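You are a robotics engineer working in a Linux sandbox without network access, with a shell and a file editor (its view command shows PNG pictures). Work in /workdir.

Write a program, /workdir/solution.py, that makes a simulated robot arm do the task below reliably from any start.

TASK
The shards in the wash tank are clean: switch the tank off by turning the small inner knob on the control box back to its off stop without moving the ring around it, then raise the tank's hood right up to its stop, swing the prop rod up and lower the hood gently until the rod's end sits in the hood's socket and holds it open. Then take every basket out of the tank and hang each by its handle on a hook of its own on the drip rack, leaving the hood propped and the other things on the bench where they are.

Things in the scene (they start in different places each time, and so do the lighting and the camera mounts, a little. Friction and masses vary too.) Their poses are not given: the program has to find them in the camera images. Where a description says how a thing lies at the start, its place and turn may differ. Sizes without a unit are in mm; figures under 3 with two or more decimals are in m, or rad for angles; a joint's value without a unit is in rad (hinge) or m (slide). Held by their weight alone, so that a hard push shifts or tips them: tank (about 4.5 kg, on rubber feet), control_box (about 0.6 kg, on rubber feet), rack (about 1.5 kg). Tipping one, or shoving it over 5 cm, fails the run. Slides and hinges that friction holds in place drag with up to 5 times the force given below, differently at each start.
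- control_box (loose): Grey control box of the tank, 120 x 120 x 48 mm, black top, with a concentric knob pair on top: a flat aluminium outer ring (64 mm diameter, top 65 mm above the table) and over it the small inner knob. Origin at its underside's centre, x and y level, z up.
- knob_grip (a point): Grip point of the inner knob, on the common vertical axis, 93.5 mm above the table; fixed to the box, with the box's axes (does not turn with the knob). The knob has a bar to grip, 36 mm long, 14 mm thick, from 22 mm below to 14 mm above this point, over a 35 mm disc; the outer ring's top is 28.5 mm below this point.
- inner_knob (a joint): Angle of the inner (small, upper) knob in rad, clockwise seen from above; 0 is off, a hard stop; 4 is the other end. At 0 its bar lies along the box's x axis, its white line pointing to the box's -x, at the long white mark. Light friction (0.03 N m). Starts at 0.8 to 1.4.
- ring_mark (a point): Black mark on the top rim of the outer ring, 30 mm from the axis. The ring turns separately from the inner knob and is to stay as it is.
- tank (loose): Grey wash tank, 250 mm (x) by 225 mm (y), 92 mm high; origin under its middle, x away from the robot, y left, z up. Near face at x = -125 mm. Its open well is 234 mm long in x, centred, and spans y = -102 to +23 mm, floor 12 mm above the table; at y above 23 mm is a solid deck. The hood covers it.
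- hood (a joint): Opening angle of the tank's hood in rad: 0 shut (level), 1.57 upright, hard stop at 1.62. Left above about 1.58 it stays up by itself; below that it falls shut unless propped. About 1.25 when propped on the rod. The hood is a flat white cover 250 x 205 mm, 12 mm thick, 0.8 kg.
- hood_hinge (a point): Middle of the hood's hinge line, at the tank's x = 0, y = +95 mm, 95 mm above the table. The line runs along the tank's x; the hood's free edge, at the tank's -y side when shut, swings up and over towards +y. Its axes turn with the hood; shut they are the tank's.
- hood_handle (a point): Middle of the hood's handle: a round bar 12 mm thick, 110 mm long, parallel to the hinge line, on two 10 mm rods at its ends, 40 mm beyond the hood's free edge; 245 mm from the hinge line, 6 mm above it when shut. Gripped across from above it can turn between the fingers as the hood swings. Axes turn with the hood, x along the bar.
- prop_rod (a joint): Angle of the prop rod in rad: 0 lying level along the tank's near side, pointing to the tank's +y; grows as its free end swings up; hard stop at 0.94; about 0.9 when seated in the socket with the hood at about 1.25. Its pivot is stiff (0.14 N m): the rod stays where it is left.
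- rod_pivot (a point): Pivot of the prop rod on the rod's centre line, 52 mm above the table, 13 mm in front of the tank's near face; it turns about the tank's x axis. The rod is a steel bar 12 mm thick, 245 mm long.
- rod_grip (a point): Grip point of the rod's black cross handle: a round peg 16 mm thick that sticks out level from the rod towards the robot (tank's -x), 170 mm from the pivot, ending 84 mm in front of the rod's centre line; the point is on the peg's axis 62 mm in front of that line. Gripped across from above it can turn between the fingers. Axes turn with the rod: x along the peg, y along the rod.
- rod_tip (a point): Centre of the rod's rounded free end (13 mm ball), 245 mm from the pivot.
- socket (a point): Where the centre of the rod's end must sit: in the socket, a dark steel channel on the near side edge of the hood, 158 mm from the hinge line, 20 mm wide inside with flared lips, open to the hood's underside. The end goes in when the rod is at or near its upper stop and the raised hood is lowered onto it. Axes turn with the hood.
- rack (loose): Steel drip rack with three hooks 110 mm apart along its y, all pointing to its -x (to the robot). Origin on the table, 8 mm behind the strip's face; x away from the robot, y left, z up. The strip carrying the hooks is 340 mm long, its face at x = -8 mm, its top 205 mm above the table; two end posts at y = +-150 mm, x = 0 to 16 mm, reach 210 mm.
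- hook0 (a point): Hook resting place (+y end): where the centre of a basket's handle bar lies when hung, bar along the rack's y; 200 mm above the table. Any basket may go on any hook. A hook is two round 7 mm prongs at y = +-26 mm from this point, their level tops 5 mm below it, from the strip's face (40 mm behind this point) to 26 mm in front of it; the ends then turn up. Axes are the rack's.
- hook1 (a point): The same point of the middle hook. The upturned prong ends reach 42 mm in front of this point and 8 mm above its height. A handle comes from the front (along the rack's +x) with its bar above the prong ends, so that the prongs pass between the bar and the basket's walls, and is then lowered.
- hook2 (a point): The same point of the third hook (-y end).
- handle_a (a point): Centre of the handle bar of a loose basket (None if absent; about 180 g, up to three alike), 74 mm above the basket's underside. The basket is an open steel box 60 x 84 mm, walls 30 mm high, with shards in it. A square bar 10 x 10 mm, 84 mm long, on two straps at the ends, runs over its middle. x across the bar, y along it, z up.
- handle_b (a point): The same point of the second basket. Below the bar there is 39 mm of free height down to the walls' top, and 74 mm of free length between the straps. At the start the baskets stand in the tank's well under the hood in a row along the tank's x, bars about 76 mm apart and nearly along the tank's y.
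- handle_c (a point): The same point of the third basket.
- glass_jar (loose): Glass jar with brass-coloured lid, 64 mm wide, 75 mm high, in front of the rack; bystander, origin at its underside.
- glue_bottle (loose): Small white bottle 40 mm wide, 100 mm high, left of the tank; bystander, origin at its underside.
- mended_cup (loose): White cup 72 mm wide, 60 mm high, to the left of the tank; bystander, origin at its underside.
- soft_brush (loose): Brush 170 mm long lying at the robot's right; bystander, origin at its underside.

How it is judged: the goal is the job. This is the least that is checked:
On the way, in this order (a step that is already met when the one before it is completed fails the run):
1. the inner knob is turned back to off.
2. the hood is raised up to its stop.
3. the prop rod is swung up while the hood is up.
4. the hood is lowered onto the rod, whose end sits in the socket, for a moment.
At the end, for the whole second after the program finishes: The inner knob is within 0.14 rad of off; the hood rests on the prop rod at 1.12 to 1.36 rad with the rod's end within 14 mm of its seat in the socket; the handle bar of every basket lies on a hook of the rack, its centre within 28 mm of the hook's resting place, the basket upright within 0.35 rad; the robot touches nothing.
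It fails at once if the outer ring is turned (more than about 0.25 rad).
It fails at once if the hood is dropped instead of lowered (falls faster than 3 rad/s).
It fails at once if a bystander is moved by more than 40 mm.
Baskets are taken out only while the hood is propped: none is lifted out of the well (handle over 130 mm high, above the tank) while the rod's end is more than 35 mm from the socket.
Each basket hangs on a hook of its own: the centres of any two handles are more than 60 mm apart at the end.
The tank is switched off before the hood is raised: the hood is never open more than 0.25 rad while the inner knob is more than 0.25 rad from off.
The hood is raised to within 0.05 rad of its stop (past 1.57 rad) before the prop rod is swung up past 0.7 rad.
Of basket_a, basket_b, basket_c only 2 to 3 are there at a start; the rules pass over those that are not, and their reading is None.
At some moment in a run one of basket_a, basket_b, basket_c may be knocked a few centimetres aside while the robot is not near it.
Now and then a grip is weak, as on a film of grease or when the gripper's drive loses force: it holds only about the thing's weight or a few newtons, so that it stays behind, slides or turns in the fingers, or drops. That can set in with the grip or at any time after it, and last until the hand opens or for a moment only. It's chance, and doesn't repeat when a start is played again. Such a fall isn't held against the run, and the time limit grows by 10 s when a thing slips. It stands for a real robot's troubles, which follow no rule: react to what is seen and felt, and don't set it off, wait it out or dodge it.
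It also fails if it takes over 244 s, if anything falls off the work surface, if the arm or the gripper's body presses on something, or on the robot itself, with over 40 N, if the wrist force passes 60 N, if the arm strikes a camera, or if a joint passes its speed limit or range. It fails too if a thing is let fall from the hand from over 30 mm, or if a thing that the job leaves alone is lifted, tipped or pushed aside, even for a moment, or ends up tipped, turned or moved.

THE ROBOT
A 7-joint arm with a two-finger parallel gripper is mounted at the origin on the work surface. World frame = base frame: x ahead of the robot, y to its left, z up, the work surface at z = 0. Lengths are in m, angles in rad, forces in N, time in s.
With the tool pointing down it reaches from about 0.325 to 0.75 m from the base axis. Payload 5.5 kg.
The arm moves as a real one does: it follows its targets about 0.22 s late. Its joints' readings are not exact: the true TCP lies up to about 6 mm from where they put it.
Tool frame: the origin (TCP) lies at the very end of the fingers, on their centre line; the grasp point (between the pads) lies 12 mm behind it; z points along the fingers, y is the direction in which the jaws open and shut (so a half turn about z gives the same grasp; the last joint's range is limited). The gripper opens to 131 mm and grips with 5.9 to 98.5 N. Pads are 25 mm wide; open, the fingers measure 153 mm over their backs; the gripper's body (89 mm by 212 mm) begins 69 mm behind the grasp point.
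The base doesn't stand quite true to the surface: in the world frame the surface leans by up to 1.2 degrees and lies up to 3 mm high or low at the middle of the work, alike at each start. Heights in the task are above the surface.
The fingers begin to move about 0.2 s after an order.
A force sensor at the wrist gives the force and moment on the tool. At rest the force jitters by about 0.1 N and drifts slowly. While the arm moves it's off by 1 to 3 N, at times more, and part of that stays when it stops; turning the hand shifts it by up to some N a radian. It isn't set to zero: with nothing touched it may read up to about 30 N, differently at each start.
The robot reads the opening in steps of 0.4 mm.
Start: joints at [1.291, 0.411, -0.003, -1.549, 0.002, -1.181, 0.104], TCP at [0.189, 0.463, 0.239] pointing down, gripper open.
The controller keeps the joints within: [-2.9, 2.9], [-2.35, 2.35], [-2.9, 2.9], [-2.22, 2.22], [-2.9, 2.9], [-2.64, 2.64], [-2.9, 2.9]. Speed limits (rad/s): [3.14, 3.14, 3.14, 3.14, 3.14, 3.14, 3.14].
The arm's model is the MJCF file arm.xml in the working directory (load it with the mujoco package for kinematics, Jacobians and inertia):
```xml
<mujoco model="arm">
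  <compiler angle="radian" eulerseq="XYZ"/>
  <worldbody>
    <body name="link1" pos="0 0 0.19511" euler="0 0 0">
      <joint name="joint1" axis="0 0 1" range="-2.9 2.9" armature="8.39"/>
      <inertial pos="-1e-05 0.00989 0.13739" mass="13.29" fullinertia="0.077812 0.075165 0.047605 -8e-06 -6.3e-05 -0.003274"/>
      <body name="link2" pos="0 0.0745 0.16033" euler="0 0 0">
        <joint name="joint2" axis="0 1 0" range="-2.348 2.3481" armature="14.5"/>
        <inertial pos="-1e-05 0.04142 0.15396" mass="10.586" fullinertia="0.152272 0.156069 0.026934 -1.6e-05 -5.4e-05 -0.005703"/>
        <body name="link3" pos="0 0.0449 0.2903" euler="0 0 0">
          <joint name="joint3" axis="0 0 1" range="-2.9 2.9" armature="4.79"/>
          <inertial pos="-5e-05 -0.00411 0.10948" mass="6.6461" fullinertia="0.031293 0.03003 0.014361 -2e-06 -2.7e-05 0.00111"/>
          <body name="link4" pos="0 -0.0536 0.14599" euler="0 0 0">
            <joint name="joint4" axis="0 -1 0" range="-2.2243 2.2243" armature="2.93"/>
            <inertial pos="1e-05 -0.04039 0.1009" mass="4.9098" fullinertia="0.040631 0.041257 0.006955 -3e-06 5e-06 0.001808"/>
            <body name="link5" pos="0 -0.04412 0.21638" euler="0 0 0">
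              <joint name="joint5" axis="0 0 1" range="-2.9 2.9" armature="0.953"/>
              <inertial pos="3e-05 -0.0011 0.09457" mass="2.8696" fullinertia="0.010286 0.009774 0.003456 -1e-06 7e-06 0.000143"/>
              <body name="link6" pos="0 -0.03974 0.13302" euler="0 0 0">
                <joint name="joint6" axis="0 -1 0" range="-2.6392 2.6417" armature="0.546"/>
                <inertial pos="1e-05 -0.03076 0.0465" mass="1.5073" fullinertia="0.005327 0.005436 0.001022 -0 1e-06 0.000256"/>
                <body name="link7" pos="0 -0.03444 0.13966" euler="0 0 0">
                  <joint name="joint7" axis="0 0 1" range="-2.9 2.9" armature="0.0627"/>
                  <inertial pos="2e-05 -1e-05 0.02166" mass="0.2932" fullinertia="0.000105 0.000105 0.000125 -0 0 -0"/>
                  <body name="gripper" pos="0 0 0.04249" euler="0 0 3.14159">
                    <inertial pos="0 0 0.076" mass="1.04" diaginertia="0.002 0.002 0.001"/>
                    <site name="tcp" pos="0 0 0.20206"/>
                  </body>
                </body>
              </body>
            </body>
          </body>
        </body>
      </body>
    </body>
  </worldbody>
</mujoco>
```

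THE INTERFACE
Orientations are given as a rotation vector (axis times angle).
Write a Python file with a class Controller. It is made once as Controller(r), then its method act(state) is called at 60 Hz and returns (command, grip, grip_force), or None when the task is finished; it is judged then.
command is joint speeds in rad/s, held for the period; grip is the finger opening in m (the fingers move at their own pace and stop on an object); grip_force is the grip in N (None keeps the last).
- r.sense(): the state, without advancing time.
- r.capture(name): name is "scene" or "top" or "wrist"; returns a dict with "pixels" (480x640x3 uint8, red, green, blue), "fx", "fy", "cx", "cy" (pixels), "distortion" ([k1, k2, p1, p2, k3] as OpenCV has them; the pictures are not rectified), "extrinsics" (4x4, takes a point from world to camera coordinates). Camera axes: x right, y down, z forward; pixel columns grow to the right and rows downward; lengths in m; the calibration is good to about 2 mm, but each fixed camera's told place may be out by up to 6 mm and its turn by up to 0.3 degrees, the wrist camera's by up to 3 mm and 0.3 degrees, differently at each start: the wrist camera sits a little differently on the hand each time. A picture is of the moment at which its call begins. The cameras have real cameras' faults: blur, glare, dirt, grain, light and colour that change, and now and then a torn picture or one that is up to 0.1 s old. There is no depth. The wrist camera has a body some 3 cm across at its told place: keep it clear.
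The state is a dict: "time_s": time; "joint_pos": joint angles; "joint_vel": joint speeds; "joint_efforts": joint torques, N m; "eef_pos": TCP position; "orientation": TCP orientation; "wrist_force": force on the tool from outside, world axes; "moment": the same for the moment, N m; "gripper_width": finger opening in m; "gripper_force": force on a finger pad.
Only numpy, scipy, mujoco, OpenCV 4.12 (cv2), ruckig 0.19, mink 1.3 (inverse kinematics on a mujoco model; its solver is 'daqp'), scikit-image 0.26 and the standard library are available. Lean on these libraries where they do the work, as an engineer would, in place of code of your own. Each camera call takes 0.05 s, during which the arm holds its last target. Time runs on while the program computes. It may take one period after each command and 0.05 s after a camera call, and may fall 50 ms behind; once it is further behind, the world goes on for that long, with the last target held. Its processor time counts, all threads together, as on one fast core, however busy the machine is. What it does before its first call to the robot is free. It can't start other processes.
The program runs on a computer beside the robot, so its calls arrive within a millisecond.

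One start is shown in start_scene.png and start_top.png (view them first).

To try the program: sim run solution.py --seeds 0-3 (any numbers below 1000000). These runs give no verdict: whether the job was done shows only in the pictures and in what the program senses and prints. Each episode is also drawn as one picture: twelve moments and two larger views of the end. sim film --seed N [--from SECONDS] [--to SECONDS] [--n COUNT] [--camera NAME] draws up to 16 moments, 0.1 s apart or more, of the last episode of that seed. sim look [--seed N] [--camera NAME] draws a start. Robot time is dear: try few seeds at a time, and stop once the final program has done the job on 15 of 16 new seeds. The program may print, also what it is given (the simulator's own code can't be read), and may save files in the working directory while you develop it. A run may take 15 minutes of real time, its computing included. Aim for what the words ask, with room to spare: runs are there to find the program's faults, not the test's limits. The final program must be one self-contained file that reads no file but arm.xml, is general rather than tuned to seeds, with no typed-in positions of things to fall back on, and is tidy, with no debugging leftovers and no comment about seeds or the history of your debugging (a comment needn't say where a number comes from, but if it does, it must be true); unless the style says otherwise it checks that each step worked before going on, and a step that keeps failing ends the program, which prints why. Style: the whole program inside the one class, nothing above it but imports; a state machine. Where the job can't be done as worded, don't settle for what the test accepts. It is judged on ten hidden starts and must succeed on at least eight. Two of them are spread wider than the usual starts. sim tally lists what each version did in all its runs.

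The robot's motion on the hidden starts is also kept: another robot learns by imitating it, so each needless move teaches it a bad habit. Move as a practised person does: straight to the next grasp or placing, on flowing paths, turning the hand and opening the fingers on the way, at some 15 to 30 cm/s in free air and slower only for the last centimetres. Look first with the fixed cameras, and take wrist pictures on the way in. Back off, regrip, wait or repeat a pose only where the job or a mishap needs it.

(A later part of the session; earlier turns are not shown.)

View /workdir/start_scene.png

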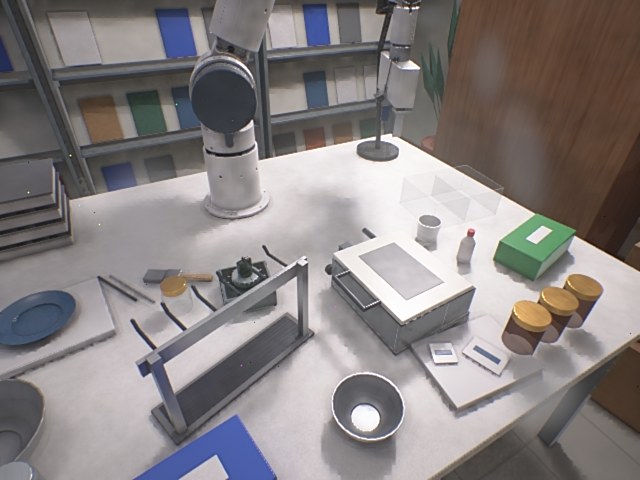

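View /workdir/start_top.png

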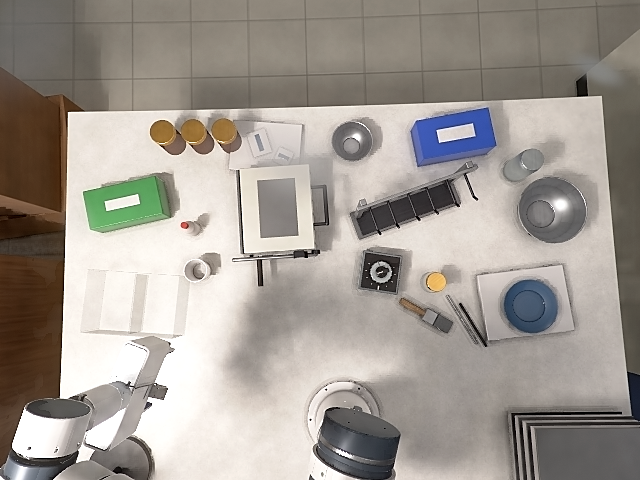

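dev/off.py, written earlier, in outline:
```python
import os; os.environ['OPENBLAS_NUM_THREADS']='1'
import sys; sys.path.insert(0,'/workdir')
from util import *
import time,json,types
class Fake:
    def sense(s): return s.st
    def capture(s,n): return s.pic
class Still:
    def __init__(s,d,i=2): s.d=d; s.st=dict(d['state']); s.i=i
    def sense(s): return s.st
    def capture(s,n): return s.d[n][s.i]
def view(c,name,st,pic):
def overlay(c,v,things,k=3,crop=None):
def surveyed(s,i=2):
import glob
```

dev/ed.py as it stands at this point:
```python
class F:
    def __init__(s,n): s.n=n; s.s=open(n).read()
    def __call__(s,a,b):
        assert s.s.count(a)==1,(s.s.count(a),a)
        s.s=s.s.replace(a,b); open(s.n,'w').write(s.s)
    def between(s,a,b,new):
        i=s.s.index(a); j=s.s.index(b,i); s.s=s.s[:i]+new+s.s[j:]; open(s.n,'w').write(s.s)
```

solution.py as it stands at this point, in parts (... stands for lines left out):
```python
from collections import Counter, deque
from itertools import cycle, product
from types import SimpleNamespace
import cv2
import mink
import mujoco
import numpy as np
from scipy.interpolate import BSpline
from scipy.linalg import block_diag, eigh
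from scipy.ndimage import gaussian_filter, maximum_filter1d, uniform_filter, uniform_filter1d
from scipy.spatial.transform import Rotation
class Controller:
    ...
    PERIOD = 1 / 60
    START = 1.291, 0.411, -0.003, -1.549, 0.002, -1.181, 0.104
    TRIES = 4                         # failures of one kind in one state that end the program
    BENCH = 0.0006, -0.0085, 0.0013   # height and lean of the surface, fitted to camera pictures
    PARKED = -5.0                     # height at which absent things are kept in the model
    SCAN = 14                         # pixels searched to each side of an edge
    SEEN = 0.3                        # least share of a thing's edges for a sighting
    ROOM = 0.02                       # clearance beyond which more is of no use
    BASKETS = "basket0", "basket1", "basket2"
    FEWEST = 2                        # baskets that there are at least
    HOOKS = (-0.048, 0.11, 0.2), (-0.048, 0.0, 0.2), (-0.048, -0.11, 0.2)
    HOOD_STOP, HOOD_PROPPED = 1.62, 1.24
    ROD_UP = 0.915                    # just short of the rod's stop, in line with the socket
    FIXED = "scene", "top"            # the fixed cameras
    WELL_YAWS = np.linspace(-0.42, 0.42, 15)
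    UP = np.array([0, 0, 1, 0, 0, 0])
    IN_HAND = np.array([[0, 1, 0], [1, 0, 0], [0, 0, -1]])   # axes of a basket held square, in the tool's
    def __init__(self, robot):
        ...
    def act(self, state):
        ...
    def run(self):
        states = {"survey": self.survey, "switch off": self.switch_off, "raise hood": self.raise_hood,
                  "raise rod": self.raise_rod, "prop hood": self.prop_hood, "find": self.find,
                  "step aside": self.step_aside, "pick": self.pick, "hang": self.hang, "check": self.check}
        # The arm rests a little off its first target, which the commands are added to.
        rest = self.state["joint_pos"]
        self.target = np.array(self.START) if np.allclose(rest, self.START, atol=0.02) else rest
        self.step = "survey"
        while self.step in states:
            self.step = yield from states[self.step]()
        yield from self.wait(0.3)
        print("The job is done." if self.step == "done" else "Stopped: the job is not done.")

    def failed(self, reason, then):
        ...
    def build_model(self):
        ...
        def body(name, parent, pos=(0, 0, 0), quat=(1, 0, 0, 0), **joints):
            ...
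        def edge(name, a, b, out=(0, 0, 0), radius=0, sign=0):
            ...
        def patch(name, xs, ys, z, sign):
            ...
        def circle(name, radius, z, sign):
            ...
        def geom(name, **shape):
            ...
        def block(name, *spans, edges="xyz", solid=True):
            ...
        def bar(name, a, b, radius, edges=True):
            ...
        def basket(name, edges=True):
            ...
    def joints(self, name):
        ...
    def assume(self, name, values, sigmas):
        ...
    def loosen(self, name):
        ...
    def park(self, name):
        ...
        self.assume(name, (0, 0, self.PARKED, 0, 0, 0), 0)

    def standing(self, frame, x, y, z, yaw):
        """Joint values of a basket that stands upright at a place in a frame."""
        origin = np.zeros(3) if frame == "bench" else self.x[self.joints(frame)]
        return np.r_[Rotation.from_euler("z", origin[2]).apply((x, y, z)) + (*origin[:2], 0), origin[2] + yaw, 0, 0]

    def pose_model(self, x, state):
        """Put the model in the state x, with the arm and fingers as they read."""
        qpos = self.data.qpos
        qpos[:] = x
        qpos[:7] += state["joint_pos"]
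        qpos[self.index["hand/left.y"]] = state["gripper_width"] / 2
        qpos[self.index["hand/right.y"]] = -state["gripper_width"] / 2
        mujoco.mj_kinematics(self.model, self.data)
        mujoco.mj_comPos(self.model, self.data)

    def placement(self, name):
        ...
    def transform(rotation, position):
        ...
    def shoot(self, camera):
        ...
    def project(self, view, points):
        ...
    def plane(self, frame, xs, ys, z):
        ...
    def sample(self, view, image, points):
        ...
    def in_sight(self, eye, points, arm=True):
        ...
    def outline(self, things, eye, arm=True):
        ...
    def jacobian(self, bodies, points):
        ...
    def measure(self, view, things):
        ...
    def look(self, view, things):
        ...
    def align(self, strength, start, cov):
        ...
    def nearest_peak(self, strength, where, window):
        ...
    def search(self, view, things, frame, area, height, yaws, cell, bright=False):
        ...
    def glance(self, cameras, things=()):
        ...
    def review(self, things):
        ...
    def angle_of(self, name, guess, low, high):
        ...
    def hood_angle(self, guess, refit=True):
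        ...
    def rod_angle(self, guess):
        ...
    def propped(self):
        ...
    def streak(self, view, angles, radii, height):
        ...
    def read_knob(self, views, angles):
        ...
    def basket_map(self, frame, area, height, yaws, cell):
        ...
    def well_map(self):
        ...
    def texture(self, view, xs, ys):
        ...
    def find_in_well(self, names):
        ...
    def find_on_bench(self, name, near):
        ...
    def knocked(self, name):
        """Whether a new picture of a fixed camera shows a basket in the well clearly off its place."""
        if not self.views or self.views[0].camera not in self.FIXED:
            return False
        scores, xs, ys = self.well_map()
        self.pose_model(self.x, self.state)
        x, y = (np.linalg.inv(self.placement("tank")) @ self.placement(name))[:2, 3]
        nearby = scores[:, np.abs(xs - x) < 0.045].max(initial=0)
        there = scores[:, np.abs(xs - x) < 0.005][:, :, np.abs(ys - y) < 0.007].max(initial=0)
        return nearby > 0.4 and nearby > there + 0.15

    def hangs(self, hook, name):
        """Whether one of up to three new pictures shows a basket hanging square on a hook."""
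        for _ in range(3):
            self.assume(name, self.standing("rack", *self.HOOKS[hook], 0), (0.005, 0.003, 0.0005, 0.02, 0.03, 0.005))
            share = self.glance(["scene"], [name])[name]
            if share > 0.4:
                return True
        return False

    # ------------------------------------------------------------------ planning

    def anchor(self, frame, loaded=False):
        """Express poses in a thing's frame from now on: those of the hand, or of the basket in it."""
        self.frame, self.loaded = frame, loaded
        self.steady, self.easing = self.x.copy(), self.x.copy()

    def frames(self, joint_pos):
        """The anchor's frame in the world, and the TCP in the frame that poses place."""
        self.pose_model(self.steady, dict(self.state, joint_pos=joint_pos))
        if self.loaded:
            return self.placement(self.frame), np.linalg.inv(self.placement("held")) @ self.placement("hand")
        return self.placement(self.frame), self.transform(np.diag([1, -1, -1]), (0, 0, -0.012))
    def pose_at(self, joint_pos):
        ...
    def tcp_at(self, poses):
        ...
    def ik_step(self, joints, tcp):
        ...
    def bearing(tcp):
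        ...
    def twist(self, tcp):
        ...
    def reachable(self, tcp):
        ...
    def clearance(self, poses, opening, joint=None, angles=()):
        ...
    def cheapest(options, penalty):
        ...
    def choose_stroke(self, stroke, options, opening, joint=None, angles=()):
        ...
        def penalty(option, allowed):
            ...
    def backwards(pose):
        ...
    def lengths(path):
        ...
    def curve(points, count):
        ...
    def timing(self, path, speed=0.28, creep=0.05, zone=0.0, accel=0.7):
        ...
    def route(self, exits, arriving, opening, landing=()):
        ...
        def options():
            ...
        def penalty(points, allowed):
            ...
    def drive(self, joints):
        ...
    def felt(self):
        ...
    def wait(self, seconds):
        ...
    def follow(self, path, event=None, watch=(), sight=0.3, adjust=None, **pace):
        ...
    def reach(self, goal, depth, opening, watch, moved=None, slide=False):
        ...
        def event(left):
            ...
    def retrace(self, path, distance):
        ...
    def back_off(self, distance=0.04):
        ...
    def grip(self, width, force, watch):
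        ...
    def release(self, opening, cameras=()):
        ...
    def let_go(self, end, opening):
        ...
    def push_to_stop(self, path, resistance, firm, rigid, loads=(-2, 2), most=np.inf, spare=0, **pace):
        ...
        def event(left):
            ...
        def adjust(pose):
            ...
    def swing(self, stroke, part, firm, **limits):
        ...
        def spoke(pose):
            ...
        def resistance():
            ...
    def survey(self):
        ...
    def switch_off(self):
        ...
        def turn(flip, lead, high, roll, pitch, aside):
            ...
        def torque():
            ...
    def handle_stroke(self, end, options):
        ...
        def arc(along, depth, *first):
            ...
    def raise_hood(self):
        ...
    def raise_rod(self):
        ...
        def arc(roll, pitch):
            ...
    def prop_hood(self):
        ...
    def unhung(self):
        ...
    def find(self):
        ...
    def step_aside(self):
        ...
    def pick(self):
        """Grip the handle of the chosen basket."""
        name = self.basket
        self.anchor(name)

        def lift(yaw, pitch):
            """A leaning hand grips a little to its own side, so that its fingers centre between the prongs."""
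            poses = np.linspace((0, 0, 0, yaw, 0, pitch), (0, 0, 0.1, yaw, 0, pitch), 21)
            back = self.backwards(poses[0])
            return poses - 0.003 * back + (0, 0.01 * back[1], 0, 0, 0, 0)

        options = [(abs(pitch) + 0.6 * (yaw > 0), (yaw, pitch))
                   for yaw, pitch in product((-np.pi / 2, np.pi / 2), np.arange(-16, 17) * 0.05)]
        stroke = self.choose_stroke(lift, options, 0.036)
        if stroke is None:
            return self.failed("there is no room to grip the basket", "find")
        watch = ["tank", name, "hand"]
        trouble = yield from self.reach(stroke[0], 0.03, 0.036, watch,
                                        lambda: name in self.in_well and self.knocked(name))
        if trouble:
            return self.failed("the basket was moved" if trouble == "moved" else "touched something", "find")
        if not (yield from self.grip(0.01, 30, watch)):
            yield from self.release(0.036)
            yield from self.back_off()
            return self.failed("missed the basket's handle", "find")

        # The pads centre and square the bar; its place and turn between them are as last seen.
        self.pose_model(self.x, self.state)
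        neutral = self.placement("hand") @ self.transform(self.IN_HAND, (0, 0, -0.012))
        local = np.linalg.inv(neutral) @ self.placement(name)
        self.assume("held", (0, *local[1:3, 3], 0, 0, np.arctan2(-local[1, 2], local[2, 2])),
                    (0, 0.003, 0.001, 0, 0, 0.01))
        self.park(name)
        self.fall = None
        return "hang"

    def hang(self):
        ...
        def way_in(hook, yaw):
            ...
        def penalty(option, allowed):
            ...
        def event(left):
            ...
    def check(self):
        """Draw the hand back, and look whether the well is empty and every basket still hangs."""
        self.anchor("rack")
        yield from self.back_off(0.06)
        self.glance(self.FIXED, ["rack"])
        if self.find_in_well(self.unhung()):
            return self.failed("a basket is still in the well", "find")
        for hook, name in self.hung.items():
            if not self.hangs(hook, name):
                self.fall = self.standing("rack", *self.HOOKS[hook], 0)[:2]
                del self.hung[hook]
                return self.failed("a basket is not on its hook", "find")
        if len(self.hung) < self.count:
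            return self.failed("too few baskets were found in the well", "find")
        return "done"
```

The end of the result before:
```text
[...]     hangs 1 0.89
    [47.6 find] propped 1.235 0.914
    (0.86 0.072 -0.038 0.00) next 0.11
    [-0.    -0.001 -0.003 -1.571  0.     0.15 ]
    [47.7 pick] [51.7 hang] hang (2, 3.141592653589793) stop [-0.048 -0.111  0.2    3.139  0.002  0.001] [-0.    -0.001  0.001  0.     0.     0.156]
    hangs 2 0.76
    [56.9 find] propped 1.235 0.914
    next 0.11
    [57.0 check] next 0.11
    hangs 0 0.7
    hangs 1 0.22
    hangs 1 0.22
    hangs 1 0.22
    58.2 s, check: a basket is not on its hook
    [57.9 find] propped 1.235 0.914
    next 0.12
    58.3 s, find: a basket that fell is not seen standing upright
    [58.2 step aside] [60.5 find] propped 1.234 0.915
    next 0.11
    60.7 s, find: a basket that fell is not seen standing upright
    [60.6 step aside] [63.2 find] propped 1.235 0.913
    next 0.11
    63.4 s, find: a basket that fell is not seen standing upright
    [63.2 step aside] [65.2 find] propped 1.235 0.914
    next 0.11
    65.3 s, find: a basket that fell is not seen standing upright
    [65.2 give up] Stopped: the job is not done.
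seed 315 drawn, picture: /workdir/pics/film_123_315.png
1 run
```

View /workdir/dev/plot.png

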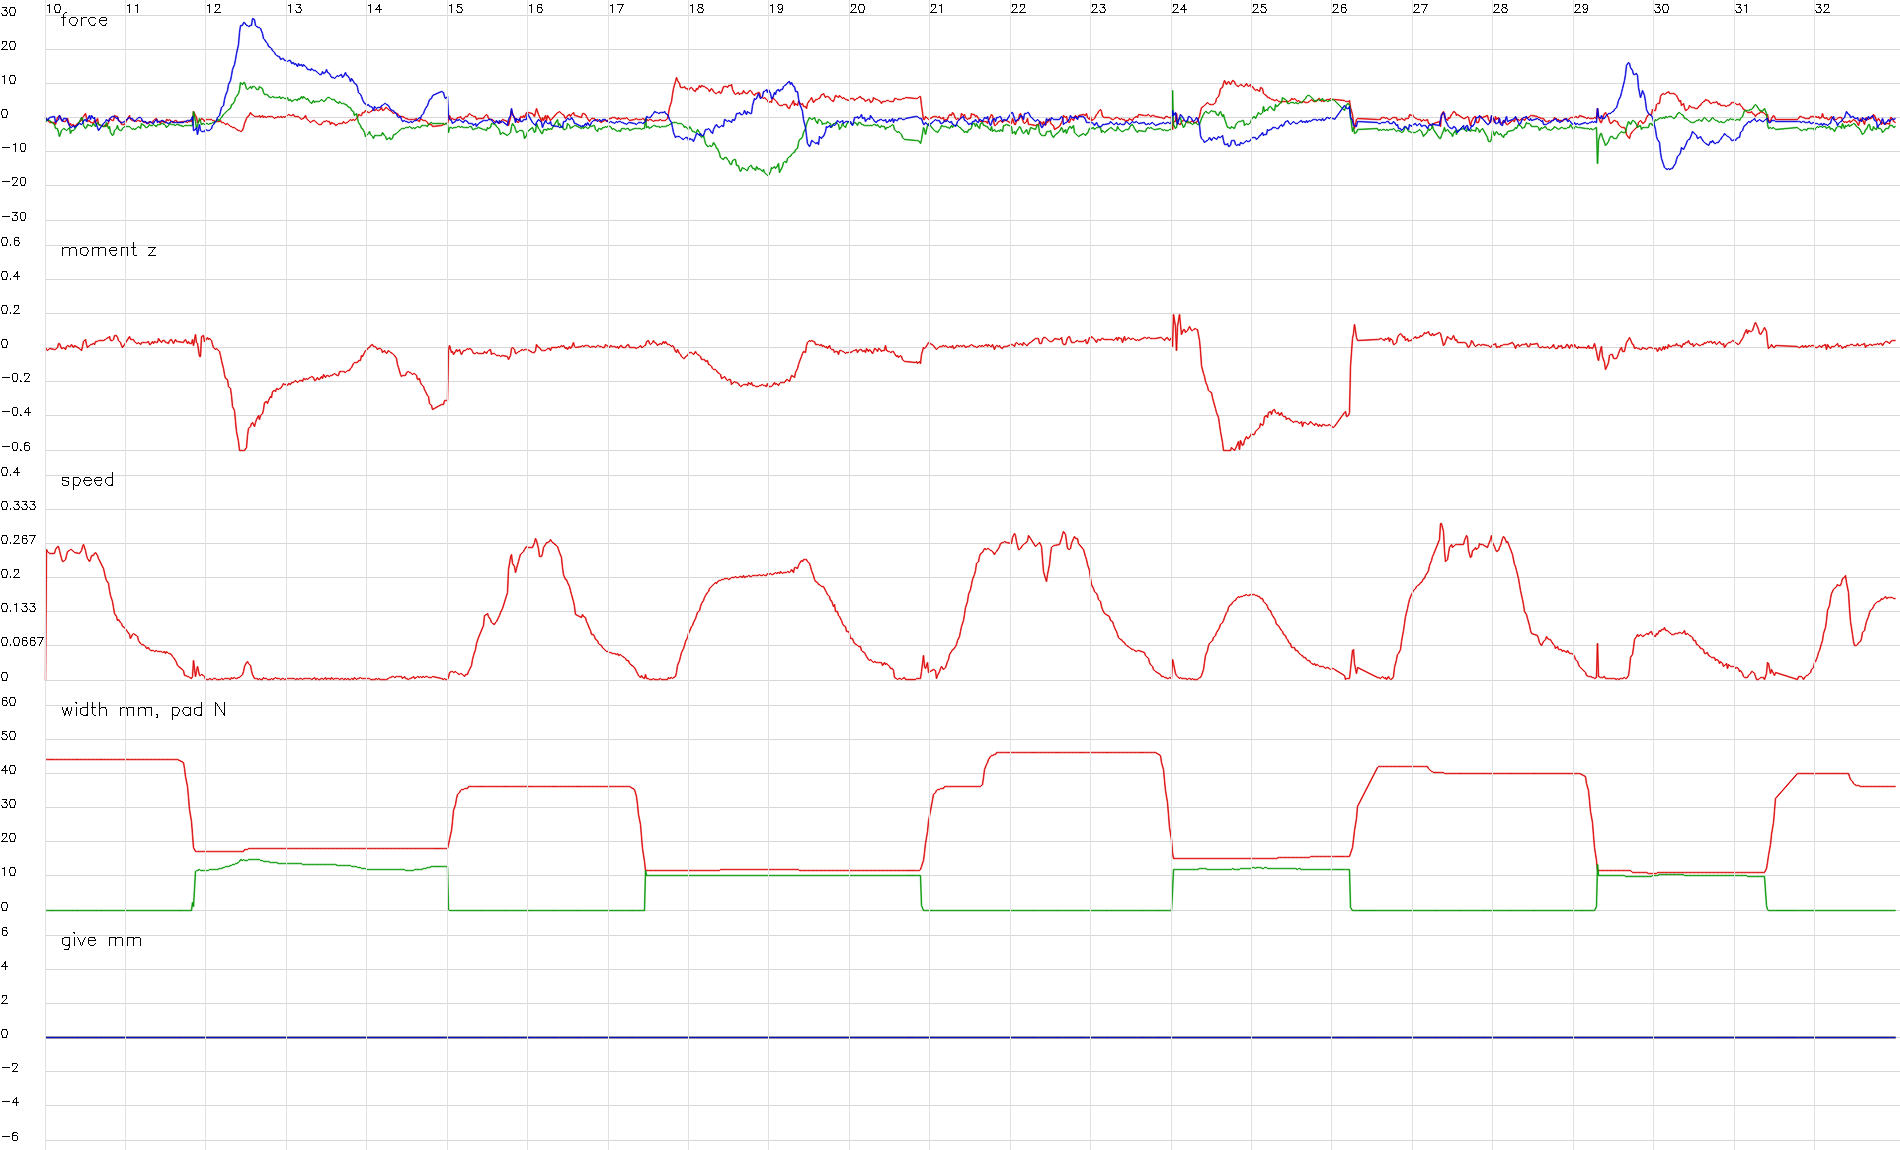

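```bash
cd /workdir/dev && cat > t40.py <<'E'
from off import *
c=Controller(Fake())
for s in eval(sys.argv[1]):
  A,P=readrun(s); c.state=A[0][1]
  Q=[p for p in P if p[1]=='scene' and p[6]=='check' and p[4].shape==c.x.shape]
  for p in Q[:1]+(Q[2:] if s==315 else []):
    for hook in range(3):
      c.x=p[4].copy(); c.cov=p[5].astype(float); v=view(c,p[1],p[2],p[3]); c.views=[v]
      name=c.BASKETS[2]
      for n in c.BASKETS:
        if abs(c.x[c.joints(n)][2]-.2)<.02 and np.linalg.norm(c.x[c.joints(n)][:2]-c.standing('rack',*c.HOOKS[hook],0)[:2])<.04: name=n
      x,cov=c.x.copy(),c.cov.copy(); o=''
      for sh in (-.02,-.01,0,.01,.02,.03):
        c.x,c.cov=x.copy(),cov.copy()
        c.assume(name,c.standing('rack',*np.add(c.HOOKS[hook],(sh,0,0)),0),(0.004,0.004,0.0005,0.04,0.06,0.005))
        share=c.review([name])[name]; c.pose_model(c.x,v.state); d=(np.linalg.inv(c.placement('rack'))@c.placement(name))[:3,3]-c.HOOKS[hook]
        o+=' | %.2f %3.0f %3.0f %5.2f'%(share,d[0]*1e3,d[1]*1e3,c.x[c.joints(name)][4])
      print('%3d %.1f h%d'%(s,p[2]['time_s'],hook),o)
E
python t40.py "[315,311,309,104,100,101,102,103,209,246,2,15,20,22]"
```

```text
315 57.9 h0  | 0.31 -20   3 -0.00 | 0.54  -0  -1 -0.02 | 0.72   1  -1  0.01 | 0.50  10   1  0.02 | 0.36  11   2  0.03 | 0.17  30  -0  0.00
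315 57.9 h1  | 0.07 -20   0  0.00 | 0.20 -10   0  0.00 | 0.22  -0   0  0.00 | 0.38  22   1 -0.02 | 0.60  31  -7  0.00 | 0.76  32  -6  0.01
315 57.9 h2  | 0.39 -11  -7  0.01 | 0.63  -1  -1 -0.00 | 0.73  -1  -1  0.00 | 0.57   0  -1  0.01 | 0.39  10  -1  0.02 | 0.28  30   0  0.00
315 58.0 h0  | 0.33 -20   3 -0.00 | 0.54  -0  -1 -0.02 | 0.74   0  -1  0.01 | 0.50  10   1  0.02 | 0.36  11   2  0.03 | 0.17  30   0  0.00
315 58.0 h1  | 0.07 -20   0  0.00 | 0.20 -10   0  0.00 | 0.22   0   0  0.00 | 0.36  22   1 -0.02 | 0.62  31  -7  0.00 | 0.76  32  -6  0.01
315 58.0 h2  | 0.25 -20   0  0.00 | 0.61  -1  -1 -0.00 | 0.75  -1  -1  0.00 | 0.61   0  -1  0.04 | 0.39  10  -1  0.02 | 0.28  30   0  0.00
315 58.1 h0  | 0.36 -20   3 -0.00 | 0.54  -0  -1 -0.02 | 0.74   0  -1  0.01 | 0.50  10   1  0.02 | 0.36  11   2  0.03 | 0.17  30   0  0.00
315 58.1 h1  | 0.07 -20   0  0.00 | 0.15 -10   0  0.00 | 0.22   0   0  0.00 | 0.36  22   1 -0.02 | 0.60  31  -7  0.00 | 0.76  32  -6  0.01
315 58.1 h2  | 0.38 -11  -7  0.01 | 0.63  -1  -1 -0.00 | 0.75  -1  -1  0.00 | 0.59   0  -1  0.01 | 0.39  10  -1  0.02 | 0.28  30   0  0.00
315 58.1 h0  | 0.33 -21   3 -0.01 | 0.56  -0  -1 -0.02 | 0.74   0  -1  0.01 | 0.50  10   1  0.02 | 0.38  11   2  0.03 | 0.14  30   0  0.00
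315 58.1 h1  | 0.07 -20   0  0.00 | 0.17 -10   0  0.00 | 0.22   0   0  0.00 | 0.36  22   1 -0.02 | 0.60  31  -7  0.00 | 0.76  32  -6  0.01
315 58.1 h2  | 0.38 -11  -7  0.01 | 0.61  -1  -1 -0.00 | 0.75  -1  -1  0.00 | 0.59   0  -1  0.01 | 0.39  10  -1  0.02 | 0.28  30   0  0.00
311 39.8 h0  | 0.34 -21   2 -0.00 | 0.43  -8  -7 -0.11 | 0.47  -1  -7 -0.03 | 0.29  10  -0  0.00 | 0.26  20  -0  0.00 | 0.16  30  -0  0.00
311 39.8 h1  | 0.51 -19  -5  0.02 | 0.53  -2  -1 -0.05 | 0.77  -0  -1 -0.00 | 0.60   1   0  0.01 | 0.45  10   2  0.02 | 0.23  30   0  0.00
311 39.8 h2  | 0.27 -20   0  0.00 | 0.21 -10   0  0.00 | 0.17   0   0  0.00 | 0.14  10  -0  0.00 | 0.12  20   0  0.00 | 0.16  30   0  0.00
309 43.4 h0  | 0.39 -19  -1  0.01 | 0.60  -1  -2 -0.02 | 0.69  -0  -2 -0.01 | 0.57   1  -2 -0.00 | 0.25  20  -0  0.00 | 0.21  30  -0  0.00
309 43.4 h1  | 0.42 -17   7  0.02 | 0.81  -0   1 -0.04 | 0.90   0  -0 -0.02 | 0.71   1  -0 -0.01 | 0.40  22   6  0.03 | 0.32  21   2 -0.00
309 43.4 h2  | 0.23 -20  -0  0.00 | 0.22 -10   0  0.00 | 0.21   0  -0  0.00 | 0.17  10  -0  0.00 | 0.12  20   0  0.00 | 0.17  30   0  0.00
104 41.1 h0  | 0.40 -20  -6  0.03 | 0.64  -1  -0 -0.01 | 0.83  -0  -1  0.00 | 0.65   0  -0  0.01 | 0.49  10   0  0.01 | 0.23  30  -0  0.00
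104 41.1 h1  | 0.16 -20   0  0.00 | 0.17 -10  -0  0.00 | 0.18   0  -0  0.00 | 0.14  10  -0  0.00 | 0.08  20  -0  0.00 | 0.00  30  -0  0.00
104 41.1 h2  | 0.23 -20  -0  0.00 | 0.16 -10  -0  0.00 | 0.15  -0  -0  0.00 | 0.12  10  -0  0.00 | 0.19  20  -0  0.00 | 0.13  30  -0  0.00
100 40.2 h0  | 0.35 -20   3  0.00 | 0.44  -1  -1 -0.05 | 0.77   1  -1 -0.01 | 0.50   2  -4  0.00 | 0.42  11  -8  0.01 | 0.29  30  -0  0.00
100 40.2 h1  | 0.47 -19  -7  0.02 | 0.64  -1  -7 -0.02 | 0.79  -0  -2 -0.00 | 0.65   1  -3 -0.00 | 0.22  20  -0  0.00 | 0.18  30  -0  0.00
100 40.2 h2  | 0.40 -21  12 -0.02 | 0.29 -10   0  0.00 | 0.19   0   0  0.00 | 0.06  10   0  0.00 | 0.00  20   0  0.00 | 0.03  30   0  0.00
101 48.2 h0  | 0.44 -19  -4  0.00 | 0.43   0  -0 -0.02 | 0.73   1  -2 -0.02 | 0.65   2  -4  0.00 | 0.44  12  -4  0.02 | 0.18  30  -0  0.00
101 48.2 h1  | 0.53 -19  -6  0.01 | 0.55  -1  -0 -0.03 | 0.78  -1  -0 -0.03 | 0.66   1   0 -0.00 | 0.26  20  -0  0.00 | 0.20  30  -0  0.00
101 48.2 h2  | 0.39 -19   1  0.02 | 0.67  -0  -0 -0.00 | 0.85   0  -0  0.01 | 0.62   1   0  0.02 | 0.42  10   2  0.01 | 0.24  30  -0  0.00
102 43.6 h0  | 0.40 -19  10 -0.02 | 0.74  -1  -0 -0.00 | 0.70  -1  -1 -0.00 | 0.64   1  -1  0.02 | 0.31  20  -0 -0.04 | 0.23  30   0  0.00
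102 43.6 h1  | 0.38  -6  -3 -0.07 | 0.78  -3  -0 -0.02 | 0.78  -2  -1 -0.01 | 0.60  -1  -1  0.01 | 0.35  10  -0 -0.00 | 0.31  34  -0  0.02
102 43.6 h2  | 0.25 -20   0  0.00 | 0.18 -10   0  0.00 | 0.18   0   0  0.00 | 0.18  10   0  0.00 | 0.25  20   0  0.00 | 0.22  30   0  0.00
103 49.3 h0  | 0.46 -19  10 -0.03 | 0.55  -1   5 -0.05 | 0.74  -0   0 -0.03 | 0.60   2  -1  0.01 | 0.40  11  -5  0.05 | 0.11  30   0  0.00
103 49.3 h1  | 0.53 -19  -2  0.02 | 0.59  -1  -1 -0.01 | 0.78  -1  -2 -0.01 | 0.61  -0  -3  0.00 | 0.29  20   0  0.00 | 0.19  30   0  0.00
103 49.3 h2  | 0.65 -19  -0 -0.02 | 0.68  -1  -1 -0.01 | 0.86  -1  -1 -0.00 | 0.59  -0  -0  0.01 | 0.46   9  -2  0.06 | 0.25  30  -0  0.00
209 46.0 h0  | 0.34 -18   3  0.02 | 0.47  -0   1 -0.04 | 0.69   0  -1 -0.02 | 0.64   3  -2  0.04 | 0.30  24  -5  0.03 | 0.21  30   0  0.00
209 46.0 h1  | 0.51 -21  -7 -0.02 | 0.40  -2  -2 -0.05 | 0.64  -2  -2 -0.04 | 0.43   2  -2  0.05 | 0.34  23  -1  0.01 | 0.29  30   0  0.00
209 46.0 h2  | 0.18 -20   0  0.00 | 0.14 -10   0  0.00 | 0.08   0   0  0.00 | 0.06  10   0  0.00 | 0.02  20   0  0.00 | 0.10  30   0  0.00
246 41.3 h0  | 0.39 -10  -1  0.01 | 0.59  -1  -0 -0.04 | 0.73   0  -0 -0.01 | 0.58   2  -1  0.01 | 0.30  23  -4  0.03 | 0.37  33   0 -0.02
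246 41.3 h1  | 0.50 -18  12  0.03 | 0.62   0  -1 -0.01 | 0.84   0  -2 -0.00 | 0.68   1  -2  0.00 | 0.43  10  -1 -0.00 | 0.27  30  -0  0.00
246 41.3 h2  | 0.30 -21 -12 -0.02 | 0.17 -10   0  0.00 | 0.16  -0   0  0.00 | 0.12  10   0  0.00 | 0.19  20  -0  0.00 | 0.08  30   0  0.00
  2 50.1 h0  | 0.41 -19  -1  0.01 | 0.45  -1  -3 -0.04 | 0.72  -0  -2 -0.04 | 0.57   1  -1 -0.01 | 0.42  11   5  0.02 | 0.29  30  -0  0.00
  2 50.1 h1  | 0.47 -19  -6  0.03 | 0.56  -0  -4 -0.01 | 0.82   0  -1 -0.00 | 0.63   1  -0  0.01 | 0.49  11   4  0.02 | 0.20  30  -0  0.00
  2 50.1 h2  | 0.46 -19  -0  0.01 | 0.67  -0  -1 -0.01 | 0.83   0  -0 -0.00 | 0.60   1   1  0.01 | 0.44  11  -0  0.02 | 0.21  30  -0  0.00
 15 41.0 h0  | 0.38 -11   2 -0.01 | 0.56   0  -0 -0.00 | 0.69   0  -1  0.00 | 0.54   2  -2  0.02 | 0.40  21  -6  0.00 | 0.37  22  -2  0.01
 15 41.0 h1  | 0.40 -19  -1  0.05 | 0.60  -2  -1 -0.05 | 0.73  -1  -1 -0.04 | 0.54   1  -1  0.01 | 0.40  12  -1  0.02 | 0.27  30   0  0.00
 15 41.0 h2  | 0.23 -20  -0  0.00 | 0.23 -10   0  0.00 | 0.27  -0   0  0.00 | 0.23  10   0  0.00 | 0.28  20   0  0.00 | 0.29  30  -0  0.00
 20 42.7 h0  | 0.35 -19  -6  0.01 | 0.61  -0  -1 -0.03 | 0.84   0  -1 -0.02 | 0.65   1  -1 -0.01 | 0.42  20  -2 -0.01 | 0.29  30   0  0.00
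 20 42.7 h1  | 0.45 -19   2  0.00 | 0.62   0   1 -0.02 | 0.83   1  -0 -0.01 | 0.69   1   0 -0.01 | 0.43  11   0  0.00 | 0.29  30   0  0.00
 20 42.7 h2  | 0.26 -20   0  0.00 | 0.20 -10   0  0.00 | 0.24   0   0  0.00 | 0.19  10   0  0.00 | 0.21  20   0  0.00 | 0.21  30   0  0.00
 22 41.0 h0  | 0.36 -18  -2 -0.01 | 0.53   0  -0 -0.02 | 0.81   1  -1  0.00 | 0.60   2  -2  0.02 | 0.36  12   2  0.04 | 0.19  30   0  0.00
 22 41.0 h1  | 0.46 -19  -2 -0.01 | 0.55  -0  -2 -0.02 | 0.83   0  -1 -0.01 | 0.63   1  -1  0.00 | 0.35  18  -2 -0.04 | 0.19  30   0  0.00
 22 41.0 h2  | 0.29 -20   0  0.00 | 0.33 -16  -2  0.03 | 0.15   0   0  0.00 | 0.17  10   0  0.00 | 0.22  20   0  0.00 | 0.19  30   0  0.00
```

```bash
cd /workdir/dev && python - <<'E'
from ed import F
f=F('src.py')
f.between('    def hangs(self','    # ------------------------------------------------------------------ planning','''    def hangs(self, hook, name):
        """Whether one of up to three new pictures shows a basket hanging anywhere along a hook."""
        for _ in range(3):
            self.glance(["scene"])
            before, fits = (self.x, self.cov), []
            for shift in np.arange(-0.024, 0.033, 0.008):
                self.x, self.cov = map(np.copy, before)
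                self.assume(name, self.standing("rack", *np.add(self.HOOKS[hook], (shift, 0, 0)), 0),
                            (0.004, 0.004, 0.0005, 0.04, 0.06, 0.005))
                fits.append((self.review([name])[name] - 3 * abs(shift), self.x, self.cov))
            share, self.x, self.cov = max(fits, key=lambda fit: fit[0])
            print("hangs", hook, round(share, 2), self.place_of(name, "rack") - (*self.HOOKS[hook], 0))  # DEBUG
            if share > 0.42:
                return True
        return False

''')
f('''    def pose_model(self, x, state):''','''    def place_of(self, name, frame):
        """The x, y, z and yaw of a basket in a frame."""
        origin, place = self.x[self.joints(frame)], self.x[self.joints(name)]
        return np.r_[Rotation.from_euler("z", -origin[2]).apply(place[:3] - (*origin[:2], 0)), place[3] - origin[2]]

    def pose_model(self, x, state):''')
f('''        self.pose_model(self.x, self.state)
        x, y = (np.linalg.inv(self.placement("tank")) @ self.placement(name))[:2, 3]
''','''        x, y = self.place_of(name, "tank")[:2]
''')
f('''                return self.failed("a basket is not on its hook", "find")
''','''                return self.failed("a basket is not on its hook", "find")
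            if np.linalg.norm(self.place_of(name, "rack")[:3] - self.HOOKS[hook]) > 0.018:
                self.basket = name
                return self.failed("a basket has been knocked along its hook", "set back")
''')
f('''        return "done"''','''        return "done"

    def set_back(self):
        """Slide a basket back to its hook's resting place, by its bar's ends: the strip may be right behind it."""
        self.anchor("rack")
        hook = next(hook for hook, name in self.hung.items() if name == self.basket)
        places = np.linspace(self.place_of(self.basket, "rack"), (*self.HOOKS[hook], 0), 21)

        def slide(flip, forward, pitch):
            return np.c_[places + (-forward, 0, 0, flip), np.tile((0, pitch), (21, 1))]

        yaw = self.pose_at(self.target)[3]
        options = [(1 - np.cos(flip - yaw) + 50 * forward + abs(pitch), (flip, forward, pitch))
                   for flip, forward, pitch in product((0, np.pi), (0, 0.004, 0.008, 0.011), (0, -0.3, 0.3))]
        stroke = self.choose_stroke(slide, options, 0.104)
        if stroke is None:
            return self.failed("there is no room to grip the basket on its hook", "give up")
        print(stroke[0])  # DEBUG
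        watch = ["rack", self.basket, "hand"]
        if (yield from self.reach(stroke[0], 0.03, 0.104, watch)):
            return self.failed("touched something on the way to the basket", "check")
        if (yield from self.grip(0.084, 10, watch)):
            yield from self.follow(stroke, lambda left: np.linalg.norm(self.felt()) > 12 and "bump", creep=0.04)
            yield from self.wait(0.15)
        yield from self.release(0.1)
        return "check"''')
f('''"hang": self.hang, "check": self.check}''','''"hang": self.hang, "check": self.check,
                  "set back": self.set_back}''')
E
cat > t41.py <<'E'
from off import *
c=Controller(Fake()); ims=[]
for s in eval(sys.argv[1]):
  A,P=readrun(s); c.state=A[0][1]
  p=[p for p in P if p[1]=='scene' and p[6]=='check' and p[4].shape==c.x.shape][0]
  c.x=p[4].copy(); c.cov=p[5].astype(float); v=view(c,p[1],p[2],p[3]); print('--',s)
  near=lambda n,hook: abs(c.x[c.joints(n)][2]-.2)<.02 and np.linalg.norm(c.x[c.joints(n)][:2]-c.standing('rack',*c.HOOKS[hook],0)[:2])<.04
  names=[next((n for n in c.BASKETS if near(n,h)),None) for h in range(3)]; free=[n for n in c.BASKETS if n not in names]
  for hook,n in enumerate(names):
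    t=time.process_time(); r=c.hangs(hook,n or free[0]); 
    if not n: c.park(free[0]); print('  (empty)',r)
  c.pose_model(c.x,v.state); u=c.project(v,(c.placement('rack')@[-.04,0,.17,1])[None,:3])[0].astype(int)
  if len(ims)<2: ims.append(overlay(c,v,list(c.BASKETS),k=5,crop=(max(u[0]-100,0),u[1]-55,max(u[0]-100,0)+200,u[1]+55)))
print(time.process_time()-t); save('dev/o.png',np.hstack(ims))
E
python t41.py "[315,311,309,104,100,101,102,103,209,246,2,15,20,22]"
```

View /workdir/dev/o.png

```text
-- 315
hangs 0 0.72 [ 0.0005 -0.0007 -0.     -0.0014]
hangs 1 0.66 [ 0.0321 -0.0061  0.      0.0045]
hangs 2 0.73 [-0.0005 -0.001   0.      0.0057]
-- 311
hangs 0 0.47 [-0.0013 -0.0074  0.     -0.0244]
hangs 1 0.77 [-0.     -0.0005  0.     -0.0035]
hangs 2 0.2 [-0.024  0.    -0.     0.   ]
hangs 2 0.2 [-0.024  0.    -0.     0.   ]
hangs 2 0.2 [-0.024  0.    -0.     0.   ]
  (empty) False
-- 309
hangs 0 0.69 [-0.     -0.0023 -0.     -0.0047]
hangs 1 0.9 [ 0.0003 -0.0001 -0.     -0.008 ]
hangs 2 0.24 [-0.0275  0.0096  0.0001  0.0079]
hangs 2 0.24 [-0.0276  0.0096  0.0001  0.0084]
hangs 2 0.27 [-0.0276  0.0096  0.0001  0.0085]
  (empty) False
-- 104
hangs 0 0.83 [-0.0004 -0.0006 -0.      0.0001]
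hangs 1 0.18 [0. 0. 0. 0.]
hangs 1 0.18 [0. 0. 0. 0.]
hangs 1 0.18 [0. 0. 0. 0.]
  (empty) False
hangs 2 0.17 [ 0.016 -0.     0.     0.   ]
hangs 2 0.17 [ 0.016 -0.     0.     0.   ]
hangs 2 0.17 [ 0.016 -0.     0.     0.   ]
  (empty) False
-- 100
hangs 0 0.77 [ 0.0011 -0.0008 -0.      0.0034]
hangs 1 0.79 [-0.0001 -0.0019  0.     -0.0053]
hangs 2 0.34 [-0.0275  0.0121  0.0001  0.0057]
hangs 2 0.32 [-0.0274  0.012   0.0001  0.0058]
hangs 2 0.32 [-0.0274  0.012   0.0001  0.0059]
  (empty) False
-- 101
hangs 0 0.73 [ 0.0006 -0.0018 -0.     -0.0018]
hangs 1 0.78 [-0.0008 -0.0003 -0.     -0.0086]
hangs 2 0.85 [ 0.0001 -0.0003  0.     -0.0034]
-- 102
hangs 0 0.76 [-0.0008 -0.0002 -0.0001 -0.0022]
hangs 1 0.78 [-0.0018 -0.0006  0.     -0.0027]
hangs 2 0.25 [ 0.016 -0.     0.     0.   ]
hangs 2 0.25 [ 0.016 -0.     0.     0.   ]
hangs 2 0.25 [ 0.016 -0.     0.     0.   ]
  (empty) False
-- 103
hangs 0 0.74 [-0.0002  0.0003  0.     -0.0001]
hangs 1 0.78 [-0.0009 -0.0018  0.      0.007 ]
hangs 2 0.86 [-0.001  -0.0011  0.     -0.0049]
-- 209
hangs 0 0.69 [ 0.0004 -0.0011  0.      0.0009]
hangs 1 0.64 [-0.0017 -0.0016  0.0001  0.002 ]
hangs 2 0.15 [-0.016  0.     0.     0.   ]
hangs 2 0.15 [-0.016  0.     0.     0.   ]
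hangs 2 0.15 [-0.016  0.     0.     0.   ]
  (empty) False
-- 246
hangs 0 0.73 [ 0.0004 -0.0003  0.     -0.0017]
hangs 1 0.84 [ 0.0004 -0.0016 -0.     -0.0047]
hangs 2 0.29 [-0.0205 -0.0121  0.0001  0.0005]
hangs 2 0.29 [-0.0206 -0.0121  0.0001 -0.0001]
hangs 2 0.25 [-0.0278 -0.012   0.0001 -0.005 ]
  (empty) False
-- 2
hangs 0 0.72 [-0.0004 -0.002  -0.      0.0084]
hangs 1 0.82 [ 0.0003 -0.0006 -0.      0.0027]
hangs 2 0.83 [ 0.0002 -0.0004 -0.      0.0043]
-- 15
hangs 0 0.69 [ 0.0005 -0.001   0.     -0.0059]
hangs 1 0.73 [-0.0011 -0.0013  0.     -0.0034]
hangs 2 0.25 [-0.008  0.     0.     0.   ]
hangs 2 0.25 [-0.008  0.     0.     0.   ]
hangs 2 0.25 [-0.008  0.     0.     0.   ]
  (empty) False
-- 20
hangs 0 0.85 [ 0.0008 -0.0009  0.0001 -0.001 ]
hangs 1 0.83 [ 0.0008 -0.0002 -0.      0.006 ]
hangs 2 0.24 [ 0.  0. -0.  0.]
hangs 2 0.24 [ 0.  0. -0.  0.]
hangs 2 0.24 [ 0.  0. -0.  0.]
  (empty) False
-- 22
hangs 0 0.81 [ 0.0012 -0.0007 -0.      0.0074]
hangs 1 0.83 [ 0.0004 -0.0008  0.      0.0009]
hangs 2 0.3 [-0.0263  0.0065  0.      0.0049]
hangs 2 0.3 [-0.0264  0.0065  0.      0.0049]
hangs 2 0.3 [-0.0264  0.0065  0.      0.0048]
  (empty) False
0.07144507499999975
```

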